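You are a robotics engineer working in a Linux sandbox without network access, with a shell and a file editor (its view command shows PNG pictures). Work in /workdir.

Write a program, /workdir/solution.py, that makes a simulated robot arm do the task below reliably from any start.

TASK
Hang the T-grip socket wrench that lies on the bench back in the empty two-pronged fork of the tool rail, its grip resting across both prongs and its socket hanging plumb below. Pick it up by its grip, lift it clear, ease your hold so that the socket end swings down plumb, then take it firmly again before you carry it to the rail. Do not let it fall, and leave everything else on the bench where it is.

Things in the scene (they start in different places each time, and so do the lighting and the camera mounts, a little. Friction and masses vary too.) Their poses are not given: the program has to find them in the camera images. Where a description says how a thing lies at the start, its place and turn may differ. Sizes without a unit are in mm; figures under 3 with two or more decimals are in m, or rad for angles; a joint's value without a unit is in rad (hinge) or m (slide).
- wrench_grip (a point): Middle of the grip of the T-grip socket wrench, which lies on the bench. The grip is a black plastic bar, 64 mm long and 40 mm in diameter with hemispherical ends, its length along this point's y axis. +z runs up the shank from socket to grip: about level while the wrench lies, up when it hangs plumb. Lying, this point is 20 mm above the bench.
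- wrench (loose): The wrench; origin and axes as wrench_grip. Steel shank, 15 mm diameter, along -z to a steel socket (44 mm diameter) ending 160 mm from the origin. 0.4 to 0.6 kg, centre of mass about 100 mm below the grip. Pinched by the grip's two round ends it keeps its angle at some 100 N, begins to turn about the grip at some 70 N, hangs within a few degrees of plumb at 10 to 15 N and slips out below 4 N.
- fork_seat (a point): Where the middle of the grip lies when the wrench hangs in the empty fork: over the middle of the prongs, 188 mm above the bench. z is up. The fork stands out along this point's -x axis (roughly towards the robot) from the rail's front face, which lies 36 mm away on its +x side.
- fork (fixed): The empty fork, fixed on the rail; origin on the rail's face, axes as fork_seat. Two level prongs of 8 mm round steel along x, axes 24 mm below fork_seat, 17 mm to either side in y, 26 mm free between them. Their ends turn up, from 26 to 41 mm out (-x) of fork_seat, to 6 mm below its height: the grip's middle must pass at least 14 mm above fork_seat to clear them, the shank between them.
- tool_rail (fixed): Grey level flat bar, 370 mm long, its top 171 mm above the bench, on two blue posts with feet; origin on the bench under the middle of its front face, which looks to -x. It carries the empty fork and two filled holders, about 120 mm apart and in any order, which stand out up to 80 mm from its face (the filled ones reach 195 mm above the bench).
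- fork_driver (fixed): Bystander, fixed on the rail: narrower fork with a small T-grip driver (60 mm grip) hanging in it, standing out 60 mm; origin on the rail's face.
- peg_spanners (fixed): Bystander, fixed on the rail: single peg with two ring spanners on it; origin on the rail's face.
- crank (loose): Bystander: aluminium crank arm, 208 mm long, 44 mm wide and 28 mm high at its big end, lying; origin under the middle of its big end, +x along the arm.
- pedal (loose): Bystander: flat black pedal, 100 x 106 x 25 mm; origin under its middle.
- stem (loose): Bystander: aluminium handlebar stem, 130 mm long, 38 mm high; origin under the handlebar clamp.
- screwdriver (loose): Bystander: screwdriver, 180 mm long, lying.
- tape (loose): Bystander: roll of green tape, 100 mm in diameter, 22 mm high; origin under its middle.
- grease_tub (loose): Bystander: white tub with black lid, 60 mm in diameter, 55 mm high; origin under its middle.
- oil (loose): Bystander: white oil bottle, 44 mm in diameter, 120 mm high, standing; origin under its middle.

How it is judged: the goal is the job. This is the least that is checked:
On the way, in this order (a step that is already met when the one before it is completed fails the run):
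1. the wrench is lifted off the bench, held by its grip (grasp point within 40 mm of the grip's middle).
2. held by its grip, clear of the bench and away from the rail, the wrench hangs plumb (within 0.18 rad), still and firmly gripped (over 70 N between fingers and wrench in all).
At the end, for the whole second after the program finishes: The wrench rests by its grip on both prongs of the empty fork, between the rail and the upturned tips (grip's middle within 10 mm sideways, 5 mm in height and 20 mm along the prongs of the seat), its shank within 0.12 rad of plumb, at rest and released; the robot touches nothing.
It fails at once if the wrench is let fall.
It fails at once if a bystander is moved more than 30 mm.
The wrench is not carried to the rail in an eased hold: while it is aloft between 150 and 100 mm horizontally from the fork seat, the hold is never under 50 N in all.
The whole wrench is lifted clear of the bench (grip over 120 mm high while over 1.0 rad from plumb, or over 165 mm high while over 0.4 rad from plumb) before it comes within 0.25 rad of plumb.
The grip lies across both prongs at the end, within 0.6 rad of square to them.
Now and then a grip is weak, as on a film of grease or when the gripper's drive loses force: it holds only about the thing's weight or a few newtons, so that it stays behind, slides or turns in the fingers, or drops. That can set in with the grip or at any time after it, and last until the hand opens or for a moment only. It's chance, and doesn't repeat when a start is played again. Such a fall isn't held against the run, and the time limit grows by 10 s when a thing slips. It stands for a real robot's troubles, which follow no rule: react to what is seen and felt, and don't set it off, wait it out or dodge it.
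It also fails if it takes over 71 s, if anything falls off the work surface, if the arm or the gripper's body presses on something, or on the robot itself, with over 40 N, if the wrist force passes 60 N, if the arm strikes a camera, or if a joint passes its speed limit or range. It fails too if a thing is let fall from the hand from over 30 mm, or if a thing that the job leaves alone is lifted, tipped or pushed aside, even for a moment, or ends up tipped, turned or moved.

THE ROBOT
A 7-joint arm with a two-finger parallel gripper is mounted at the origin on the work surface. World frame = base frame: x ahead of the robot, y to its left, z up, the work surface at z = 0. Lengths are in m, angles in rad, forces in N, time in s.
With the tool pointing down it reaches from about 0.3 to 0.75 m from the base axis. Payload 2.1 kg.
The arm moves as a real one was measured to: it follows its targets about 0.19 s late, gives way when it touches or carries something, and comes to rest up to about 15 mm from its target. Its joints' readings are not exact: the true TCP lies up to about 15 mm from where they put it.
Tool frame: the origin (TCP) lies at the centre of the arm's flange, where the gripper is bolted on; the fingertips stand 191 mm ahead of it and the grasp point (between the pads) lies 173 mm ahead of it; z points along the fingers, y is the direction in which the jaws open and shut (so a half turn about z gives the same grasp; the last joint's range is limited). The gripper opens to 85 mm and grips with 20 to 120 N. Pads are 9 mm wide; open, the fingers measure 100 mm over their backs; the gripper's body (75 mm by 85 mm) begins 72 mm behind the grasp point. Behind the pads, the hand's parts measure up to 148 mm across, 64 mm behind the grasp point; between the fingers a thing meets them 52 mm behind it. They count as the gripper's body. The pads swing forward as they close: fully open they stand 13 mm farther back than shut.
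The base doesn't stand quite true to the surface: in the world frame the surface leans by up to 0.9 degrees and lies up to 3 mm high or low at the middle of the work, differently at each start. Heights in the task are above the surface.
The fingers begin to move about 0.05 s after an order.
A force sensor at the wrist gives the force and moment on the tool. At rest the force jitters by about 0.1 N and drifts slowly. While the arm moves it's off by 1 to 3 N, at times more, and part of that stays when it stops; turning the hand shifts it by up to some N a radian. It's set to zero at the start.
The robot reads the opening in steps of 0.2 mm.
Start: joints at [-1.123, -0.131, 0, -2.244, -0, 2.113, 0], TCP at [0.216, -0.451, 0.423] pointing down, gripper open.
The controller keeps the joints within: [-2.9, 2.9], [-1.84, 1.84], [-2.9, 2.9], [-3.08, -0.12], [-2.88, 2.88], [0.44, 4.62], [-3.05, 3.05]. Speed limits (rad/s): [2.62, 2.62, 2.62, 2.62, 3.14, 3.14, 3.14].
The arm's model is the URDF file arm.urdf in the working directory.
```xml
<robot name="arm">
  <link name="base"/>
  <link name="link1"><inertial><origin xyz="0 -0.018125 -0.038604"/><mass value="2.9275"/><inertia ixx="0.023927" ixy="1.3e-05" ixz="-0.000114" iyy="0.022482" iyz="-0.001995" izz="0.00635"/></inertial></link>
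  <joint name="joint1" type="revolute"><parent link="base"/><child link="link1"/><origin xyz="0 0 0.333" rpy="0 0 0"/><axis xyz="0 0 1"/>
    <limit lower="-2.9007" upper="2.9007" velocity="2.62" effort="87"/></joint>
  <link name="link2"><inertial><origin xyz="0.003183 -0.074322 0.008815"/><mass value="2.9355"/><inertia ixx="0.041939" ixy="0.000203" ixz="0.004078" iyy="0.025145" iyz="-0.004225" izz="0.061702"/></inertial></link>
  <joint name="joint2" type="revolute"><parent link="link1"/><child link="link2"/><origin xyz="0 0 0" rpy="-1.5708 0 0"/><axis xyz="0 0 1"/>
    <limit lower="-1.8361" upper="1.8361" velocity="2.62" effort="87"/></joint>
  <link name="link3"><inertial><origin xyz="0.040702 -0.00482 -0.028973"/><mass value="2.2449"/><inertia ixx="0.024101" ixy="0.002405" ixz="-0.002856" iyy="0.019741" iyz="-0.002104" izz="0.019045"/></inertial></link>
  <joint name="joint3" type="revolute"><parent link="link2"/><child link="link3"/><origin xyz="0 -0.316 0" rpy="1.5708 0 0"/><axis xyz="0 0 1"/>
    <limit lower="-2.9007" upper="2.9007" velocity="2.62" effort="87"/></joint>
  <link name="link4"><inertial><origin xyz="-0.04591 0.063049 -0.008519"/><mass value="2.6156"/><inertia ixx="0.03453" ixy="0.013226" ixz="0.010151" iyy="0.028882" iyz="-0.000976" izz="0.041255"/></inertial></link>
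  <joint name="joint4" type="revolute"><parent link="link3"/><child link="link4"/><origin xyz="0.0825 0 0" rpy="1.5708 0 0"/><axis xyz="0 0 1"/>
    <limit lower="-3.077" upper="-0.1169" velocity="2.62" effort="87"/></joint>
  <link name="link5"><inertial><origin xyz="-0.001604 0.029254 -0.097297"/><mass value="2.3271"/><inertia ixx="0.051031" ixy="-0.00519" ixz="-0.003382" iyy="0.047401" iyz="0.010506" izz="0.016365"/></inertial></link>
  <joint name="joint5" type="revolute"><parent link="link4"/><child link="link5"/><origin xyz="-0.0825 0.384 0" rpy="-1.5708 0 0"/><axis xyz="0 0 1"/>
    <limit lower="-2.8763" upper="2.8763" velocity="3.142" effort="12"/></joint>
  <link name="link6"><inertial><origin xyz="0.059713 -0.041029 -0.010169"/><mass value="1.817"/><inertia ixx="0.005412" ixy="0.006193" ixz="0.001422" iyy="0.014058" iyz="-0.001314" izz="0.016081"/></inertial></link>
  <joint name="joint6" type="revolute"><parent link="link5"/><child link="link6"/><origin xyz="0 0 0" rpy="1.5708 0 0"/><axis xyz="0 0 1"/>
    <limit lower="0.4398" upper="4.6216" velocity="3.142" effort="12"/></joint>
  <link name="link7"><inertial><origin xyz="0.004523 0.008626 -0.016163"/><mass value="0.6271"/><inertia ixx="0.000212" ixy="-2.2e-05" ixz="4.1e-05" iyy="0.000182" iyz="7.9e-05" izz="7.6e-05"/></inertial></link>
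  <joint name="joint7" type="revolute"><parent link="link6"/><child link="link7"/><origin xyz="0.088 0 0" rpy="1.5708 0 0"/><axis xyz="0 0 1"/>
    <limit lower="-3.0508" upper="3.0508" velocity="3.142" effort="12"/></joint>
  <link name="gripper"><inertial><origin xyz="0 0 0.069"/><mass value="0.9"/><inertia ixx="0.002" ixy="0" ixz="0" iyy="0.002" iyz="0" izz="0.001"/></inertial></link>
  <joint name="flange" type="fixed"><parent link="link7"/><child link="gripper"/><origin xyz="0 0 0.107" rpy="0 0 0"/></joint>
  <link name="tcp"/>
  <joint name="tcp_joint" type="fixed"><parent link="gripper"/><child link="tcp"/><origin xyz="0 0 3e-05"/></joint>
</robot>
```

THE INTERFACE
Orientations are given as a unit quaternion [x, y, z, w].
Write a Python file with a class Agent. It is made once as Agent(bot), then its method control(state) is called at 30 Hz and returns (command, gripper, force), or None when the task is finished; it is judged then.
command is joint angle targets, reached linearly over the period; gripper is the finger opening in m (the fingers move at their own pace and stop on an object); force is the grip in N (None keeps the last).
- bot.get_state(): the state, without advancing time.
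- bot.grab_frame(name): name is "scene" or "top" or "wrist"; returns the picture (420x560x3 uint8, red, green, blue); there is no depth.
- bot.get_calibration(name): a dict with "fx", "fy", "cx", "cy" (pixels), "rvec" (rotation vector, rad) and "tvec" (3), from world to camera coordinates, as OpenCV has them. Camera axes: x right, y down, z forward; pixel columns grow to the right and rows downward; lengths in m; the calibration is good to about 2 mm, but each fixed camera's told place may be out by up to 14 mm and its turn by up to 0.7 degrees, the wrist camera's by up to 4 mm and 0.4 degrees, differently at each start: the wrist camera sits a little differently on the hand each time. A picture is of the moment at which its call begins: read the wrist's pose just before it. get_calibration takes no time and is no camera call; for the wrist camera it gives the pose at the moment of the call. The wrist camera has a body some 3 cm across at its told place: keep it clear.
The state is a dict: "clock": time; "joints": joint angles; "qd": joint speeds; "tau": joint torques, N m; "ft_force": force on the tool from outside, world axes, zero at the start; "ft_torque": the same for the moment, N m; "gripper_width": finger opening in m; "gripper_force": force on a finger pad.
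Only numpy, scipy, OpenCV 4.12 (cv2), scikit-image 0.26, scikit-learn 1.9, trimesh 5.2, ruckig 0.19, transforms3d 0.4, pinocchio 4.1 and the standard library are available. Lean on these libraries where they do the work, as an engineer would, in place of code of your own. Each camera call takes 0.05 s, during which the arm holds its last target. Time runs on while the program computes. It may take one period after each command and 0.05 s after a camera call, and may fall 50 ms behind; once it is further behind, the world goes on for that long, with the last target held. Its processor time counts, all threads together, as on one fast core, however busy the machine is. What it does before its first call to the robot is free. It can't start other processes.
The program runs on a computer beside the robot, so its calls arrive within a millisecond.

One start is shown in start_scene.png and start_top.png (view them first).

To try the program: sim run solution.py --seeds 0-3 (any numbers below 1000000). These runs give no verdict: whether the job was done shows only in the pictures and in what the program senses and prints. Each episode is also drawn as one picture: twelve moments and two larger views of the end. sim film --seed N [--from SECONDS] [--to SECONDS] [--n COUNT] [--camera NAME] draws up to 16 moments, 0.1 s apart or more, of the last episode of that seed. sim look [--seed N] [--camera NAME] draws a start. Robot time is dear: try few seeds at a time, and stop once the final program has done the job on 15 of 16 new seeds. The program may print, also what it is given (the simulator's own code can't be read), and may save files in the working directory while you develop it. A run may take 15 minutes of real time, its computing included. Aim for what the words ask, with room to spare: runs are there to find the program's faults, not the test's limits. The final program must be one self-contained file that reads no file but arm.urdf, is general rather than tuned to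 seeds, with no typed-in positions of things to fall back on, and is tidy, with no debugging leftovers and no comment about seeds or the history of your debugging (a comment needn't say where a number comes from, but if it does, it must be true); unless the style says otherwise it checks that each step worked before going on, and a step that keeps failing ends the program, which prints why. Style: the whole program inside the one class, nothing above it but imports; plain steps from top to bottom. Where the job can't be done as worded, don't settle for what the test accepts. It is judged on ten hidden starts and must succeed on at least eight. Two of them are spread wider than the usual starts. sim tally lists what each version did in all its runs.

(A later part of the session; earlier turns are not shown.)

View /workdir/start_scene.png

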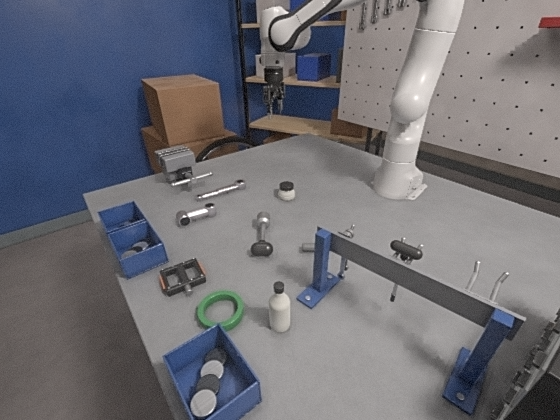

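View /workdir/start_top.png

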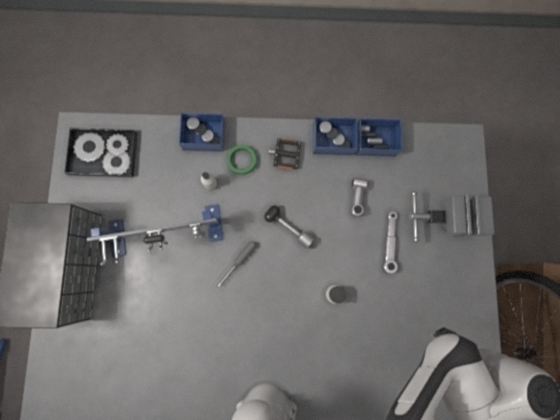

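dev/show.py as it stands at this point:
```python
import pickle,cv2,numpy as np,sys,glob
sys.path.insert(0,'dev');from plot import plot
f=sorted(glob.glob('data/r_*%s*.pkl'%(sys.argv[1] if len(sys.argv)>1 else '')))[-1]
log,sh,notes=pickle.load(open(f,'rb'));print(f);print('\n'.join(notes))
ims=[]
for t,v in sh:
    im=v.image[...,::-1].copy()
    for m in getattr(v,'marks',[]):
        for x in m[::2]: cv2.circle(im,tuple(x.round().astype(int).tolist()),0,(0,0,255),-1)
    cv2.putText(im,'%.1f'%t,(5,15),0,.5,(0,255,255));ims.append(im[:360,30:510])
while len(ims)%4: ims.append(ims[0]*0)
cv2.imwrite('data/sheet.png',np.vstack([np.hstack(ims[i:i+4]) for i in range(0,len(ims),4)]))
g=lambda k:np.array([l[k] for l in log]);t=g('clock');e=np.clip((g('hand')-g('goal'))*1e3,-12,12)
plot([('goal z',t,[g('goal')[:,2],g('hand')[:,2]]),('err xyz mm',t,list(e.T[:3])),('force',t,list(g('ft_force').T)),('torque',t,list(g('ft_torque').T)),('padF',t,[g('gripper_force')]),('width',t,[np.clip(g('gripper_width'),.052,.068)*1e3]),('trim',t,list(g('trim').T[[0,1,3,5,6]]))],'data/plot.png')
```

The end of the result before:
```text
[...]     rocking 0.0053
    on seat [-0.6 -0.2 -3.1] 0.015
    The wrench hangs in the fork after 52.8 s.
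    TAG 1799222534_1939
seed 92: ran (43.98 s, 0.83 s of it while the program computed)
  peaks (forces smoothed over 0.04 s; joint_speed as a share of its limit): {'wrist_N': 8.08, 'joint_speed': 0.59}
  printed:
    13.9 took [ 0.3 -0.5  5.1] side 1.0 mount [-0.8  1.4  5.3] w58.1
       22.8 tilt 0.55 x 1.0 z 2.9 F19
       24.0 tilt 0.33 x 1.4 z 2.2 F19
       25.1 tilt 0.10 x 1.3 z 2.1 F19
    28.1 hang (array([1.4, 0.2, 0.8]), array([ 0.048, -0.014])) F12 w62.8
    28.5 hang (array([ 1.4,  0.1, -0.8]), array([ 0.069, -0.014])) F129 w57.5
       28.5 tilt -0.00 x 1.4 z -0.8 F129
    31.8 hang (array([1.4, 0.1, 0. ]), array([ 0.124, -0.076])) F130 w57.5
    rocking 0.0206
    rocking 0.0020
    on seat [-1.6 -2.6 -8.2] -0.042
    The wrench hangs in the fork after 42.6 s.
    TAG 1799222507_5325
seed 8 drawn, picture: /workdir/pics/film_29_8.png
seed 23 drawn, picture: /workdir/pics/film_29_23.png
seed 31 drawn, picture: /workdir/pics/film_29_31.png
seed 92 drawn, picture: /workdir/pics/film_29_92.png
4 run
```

```bash
cd /workdir && python dev/show.py 1799222507 | tail -42
```

View /workdir/data/sheet.png

View /workdir/data/plot.png

```text
  0.0 guess pad_outline 0.72
  0.0 fit pad_outline [ 0.2158 -0.4523  0.2447 -1.1229] q1.00 inhand [ 0.8 -1.4 -5.3] -0.000 
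  0.0 >find_fork
  3.3 guess fork_outline 0.39
  3.3 fit fork_outline [0.5407 0.3324 0.1944 0.1526] q0.52 inhand [-106.7  -98.1 -107.2] 0.058 
  3.3 >find_wrench
  5.4 find_grip [ 0.5078 -0.1474  0.0221  0.3708] (array([   6.2,  -14.5, -251.9]), '')
  6.6 find_grip [ 0.5066 -0.1471  0.0265  0.3938] (array([   4.2,   -0.8, -101.6]), '')
  6.6 >pick_up
  8.7 find_grip [ 0.5061 -0.1468  0.0275  0.3963] (array([ -3.7,   3.4, -48.8]), '')
 12.0 find_grip [ 0.506  -0.1466  0.0287  0.3963] (array([-1.6,  0.3,  8.3]), '')
 13.3 find_grip [ 0.5061 -0.1466  0.0286  0.4012] (array([ 0.3, -0.5,  5.1]), '')
 13.9 >lift_clear
 19.4 >swing_plumb
 22.8 guess grip_outline 0.64
 22.8 fit grip_outline [0.3002 0.3231 0.3019 1.4863] q0.97 inhand [2.4 0.2 1.9] 0.001 
 24.0 guess grip_outline 0.69
 24.0 fit grip_outline [0.3068 0.3231 0.3052 1.4954] q0.93 inhand [2.  0.2 1.6] 0.005 
 25.1 guess grip_outline 0.65
 25.1 fit grip_outline [0.3051 0.3201 0.3046 1.5029] q0.92 inhand [1.5 0.1 1.9] 0.010 
 28.1 guess grip_outline 0.56
 28.1 fit grip_outline [0.296  0.3224 0.2991 1.5017] q0.97 inhand [1.4 0.2 0.8] 0.002 
 28.1 guess socket_outline 0.62
 28.1 hang namespace(grip=array([0.0014, 0.0002, 0.0008]), lean=array([ 0.0483, -0.0138])) F12.3 w0.0628
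 28.5 guess grip_outline 0.53
 28.5 fit grip_outline [0.299  0.3213 0.2983 1.4941] q0.90 inhand [ 1.4  0.1 -0.8] 0.000 
 28.5 guess socket_outline 0.60
 28.5 hang namespace(grip=array([ 0.0014,  0.0001, -0.0008]), lean=array([ 0.069 , -0.0138])) F129.3 w0.0575
 28.5 >carry_to_fork
 30.1 >lower_into_fork
 31.8 guess fork_outline 0.44
 31.8 fit fork_outline [0.5419 0.3302 0.203  0.1454] q0.70 inhand [-86.4   0.4 -23.3] 0.018 
 31.8 guess grip_outline 0.57
 31.8 fit grip_outline [0.4547 0.3199 0.2272 3.274 ] q0.92 inhand [1.4 0.1 0. ] 0.004 
 31.8 guess socket_outline 0.32
 31.8 hang namespace(grip=array([0.0014, 0.0001, 0.    ]), lean=array([ 0.1241, -0.0759])) F129.5 w0.0575
 35.5 >lower_onto
 37.0 >release
 39.5 rocking 0.0206
 41.4 rocking 0.0020
 42.5 >check_hanging
 42.6 find_grip [0.5407 0.3274 0.1949 0.1032] (array([ 11.2,   4.6, -90.8]), '')
```

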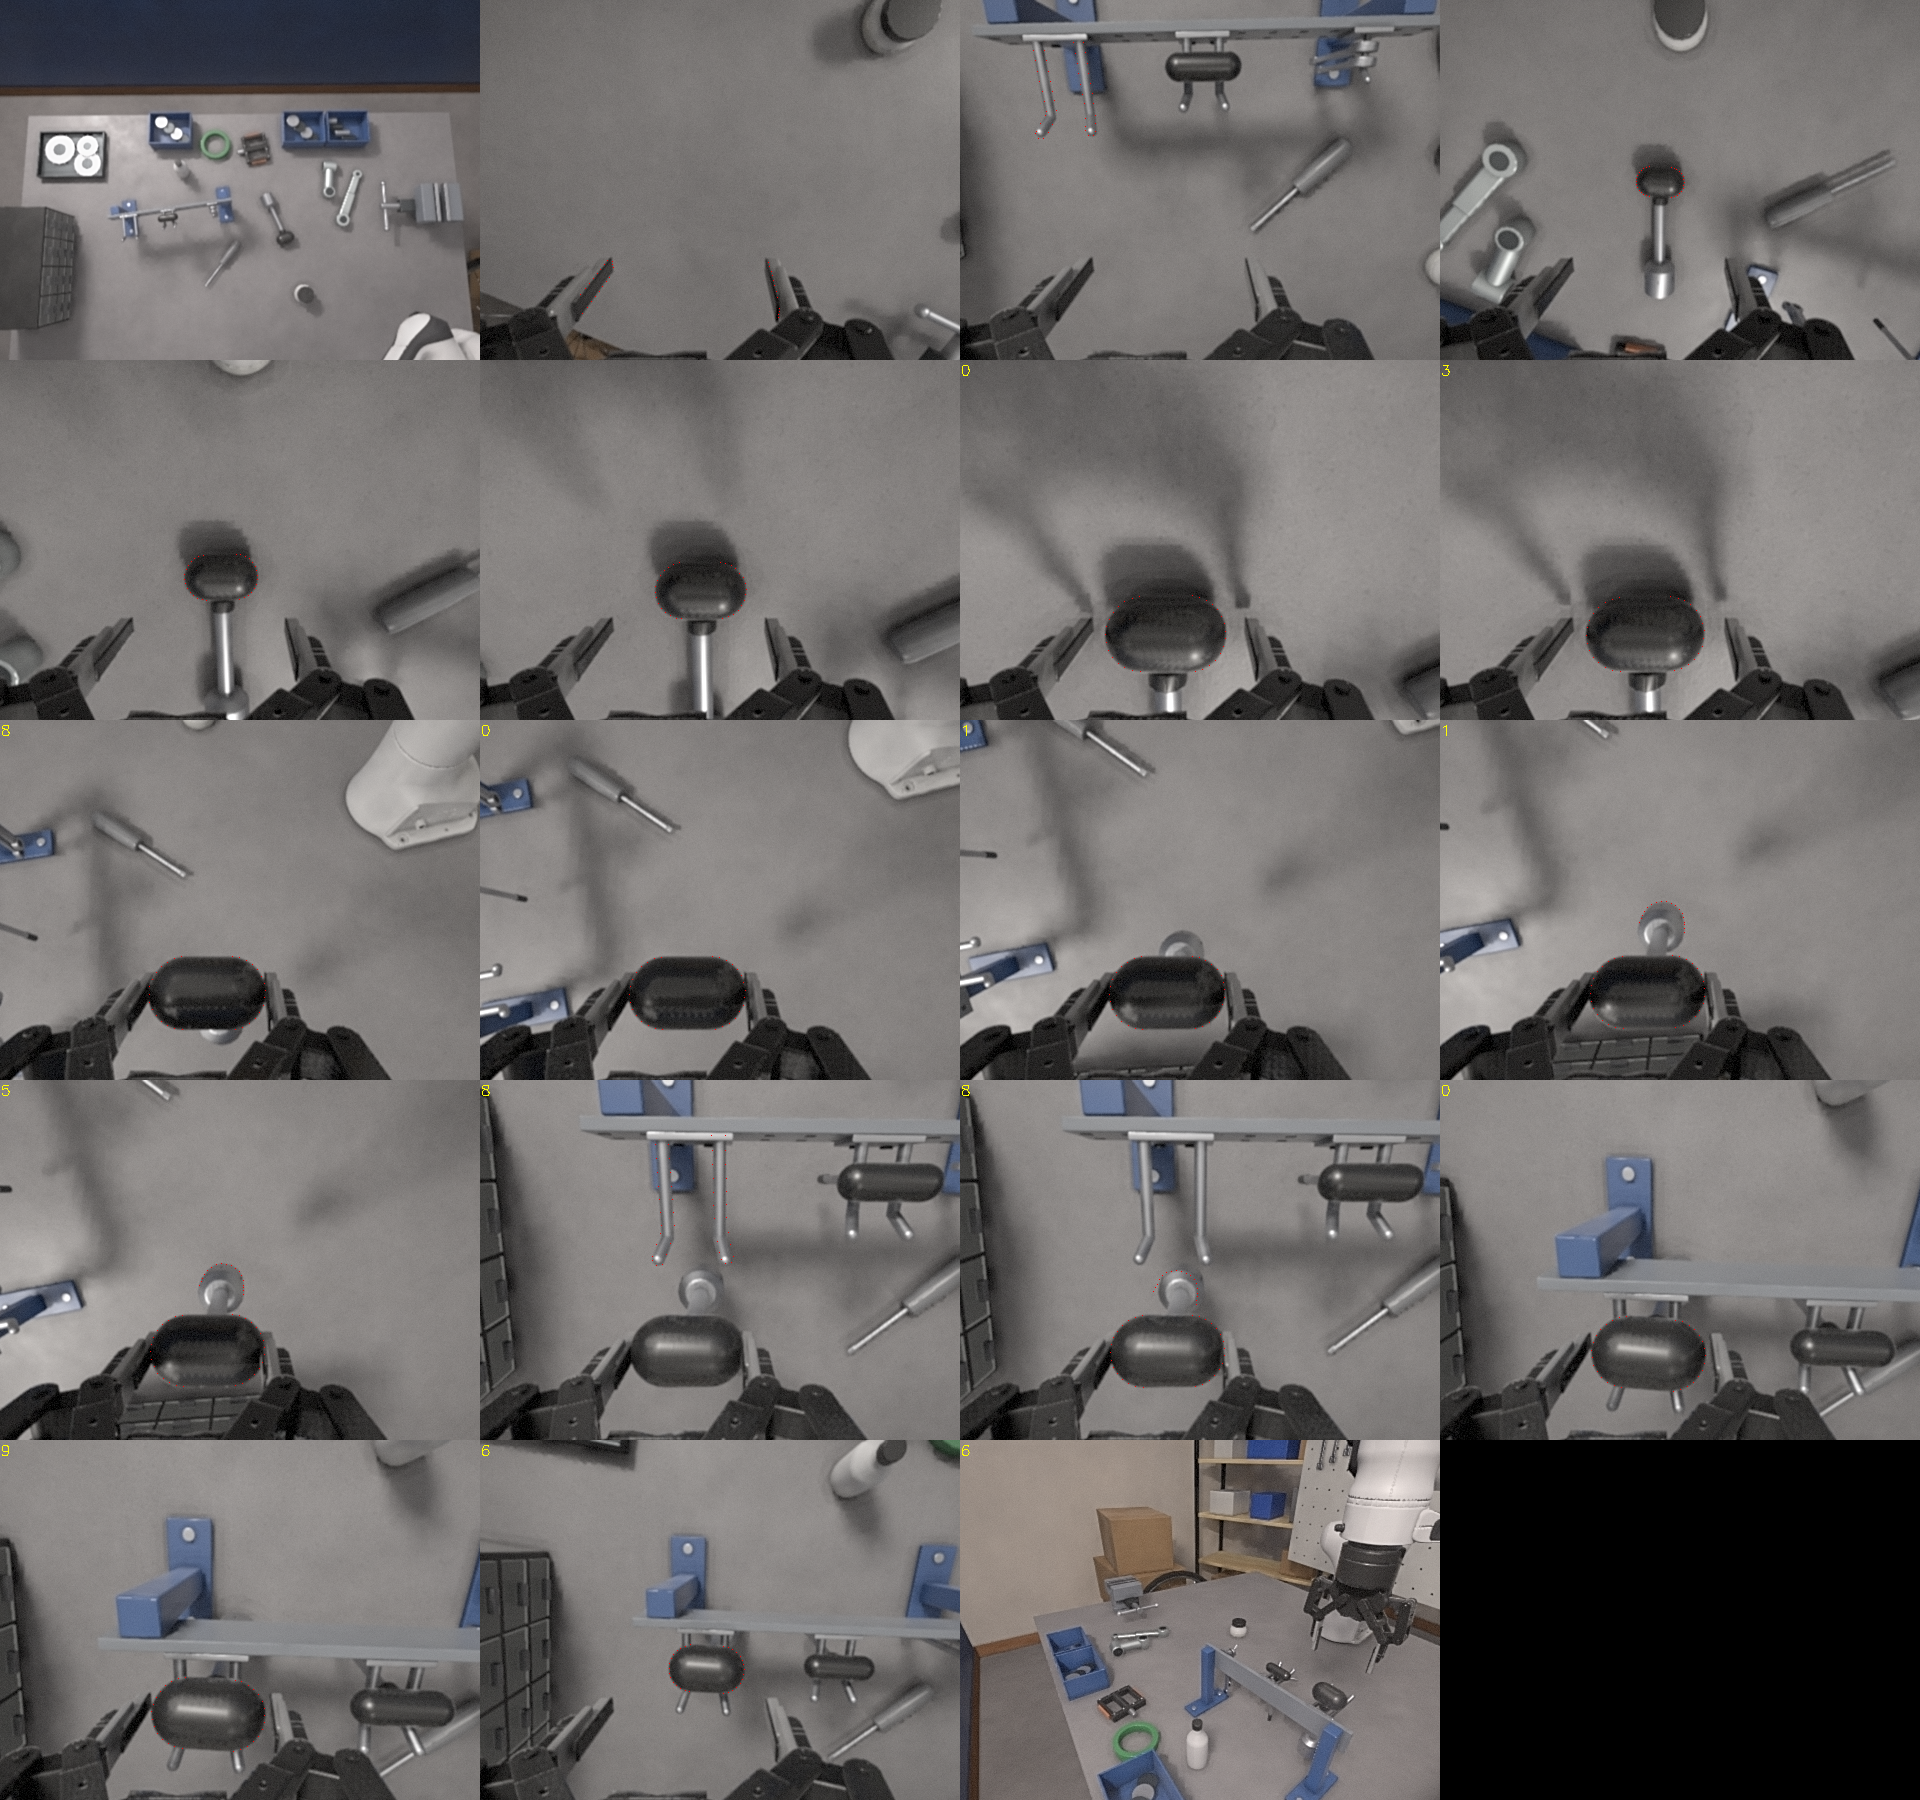

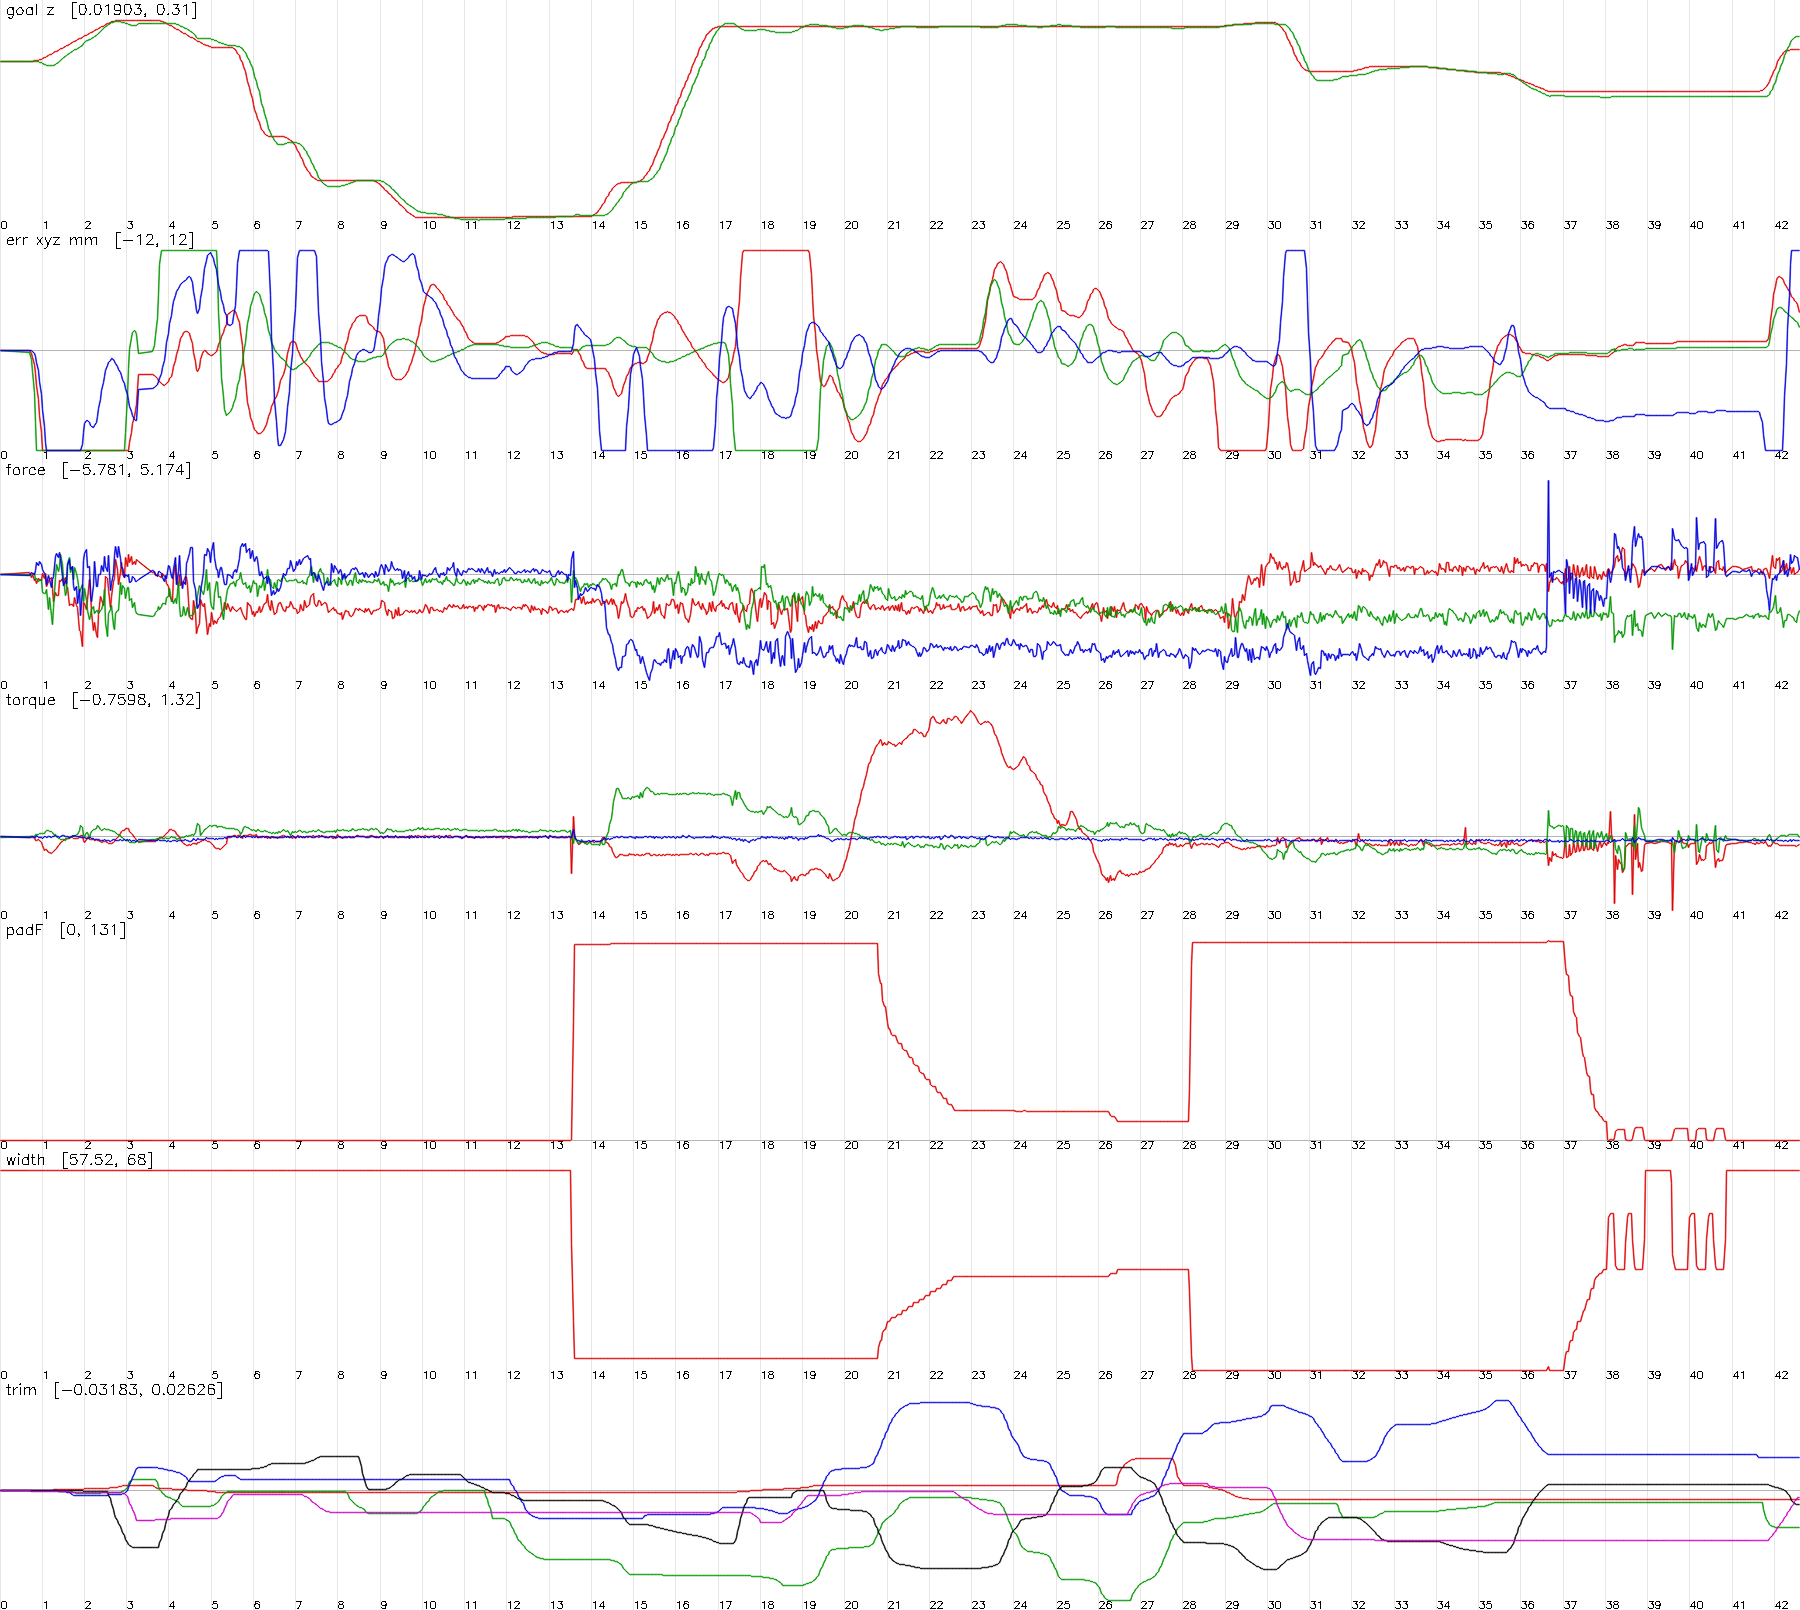

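```bash
cd /workdir && cat > dev/sock.py <<'E'
import pickle,glob,sys,re,time
exec(open('solution.py').read())
np.set_printoptions(precision=3,suppress=True,linewidth=200)
a=Agent(None);ims=[]
for f in sorted(glob.glob('data/r_17992225*'))+sorted(glob.glob('data/r_17992200*')):
    log,sh,notes=pickle.load(open(f,'rb'));ts=[float(n[:5]) for n in notes if 'guess socket' in n]
    for t,v in sh:
        if not v.on_wrist or not any(abs(t-u)<.06 for u in ts) or len(getattr(v,'marks',[]))<2: continue
        v.grey=v.image.mean(2,dtype=np.float32)
        if not hasattr(v,'axes'): v.axes=pin.rpy.rpyToMatrix(0,0,v.hand[3])
        a.look=lambda:v;G=[]
        def bg(*x,**k): r=Agent.best_guess(a,*x,**k);G.append(r);return r
        a.best_guess=bg;h=a.measure_hang()
        K=5;im=cv2.resize(v.image[...,::-1],None,fx=K,fy=K,interpolation=cv2.INTER_CUBIC)
        for x in a.outline_pixels(v,a.socket_outline,G[-1][0])[1]: cv2.circle(im,tuple(((x+.5)*K-.5).round().astype(int).tolist()),1,(0,0,255),-1)
        im=np.ascontiguousarray(im[165*K:245*K,218*K:286*K]);cv2.putText(im,'%s %.2f'%(h and h.lean,G[-1][1]),(2,20),0,.6,(0,255,255));ims.append(im)
while len(ims)%6: ims.append(ims[0]*0)
cv2.imwrite('data/sheet.png',np.vstack([np.hstack(ims[i:i+6]) for i in range(0,len(ims),6)]))
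E
python dev/sock.py
```

View /workdir/data/sheet.png

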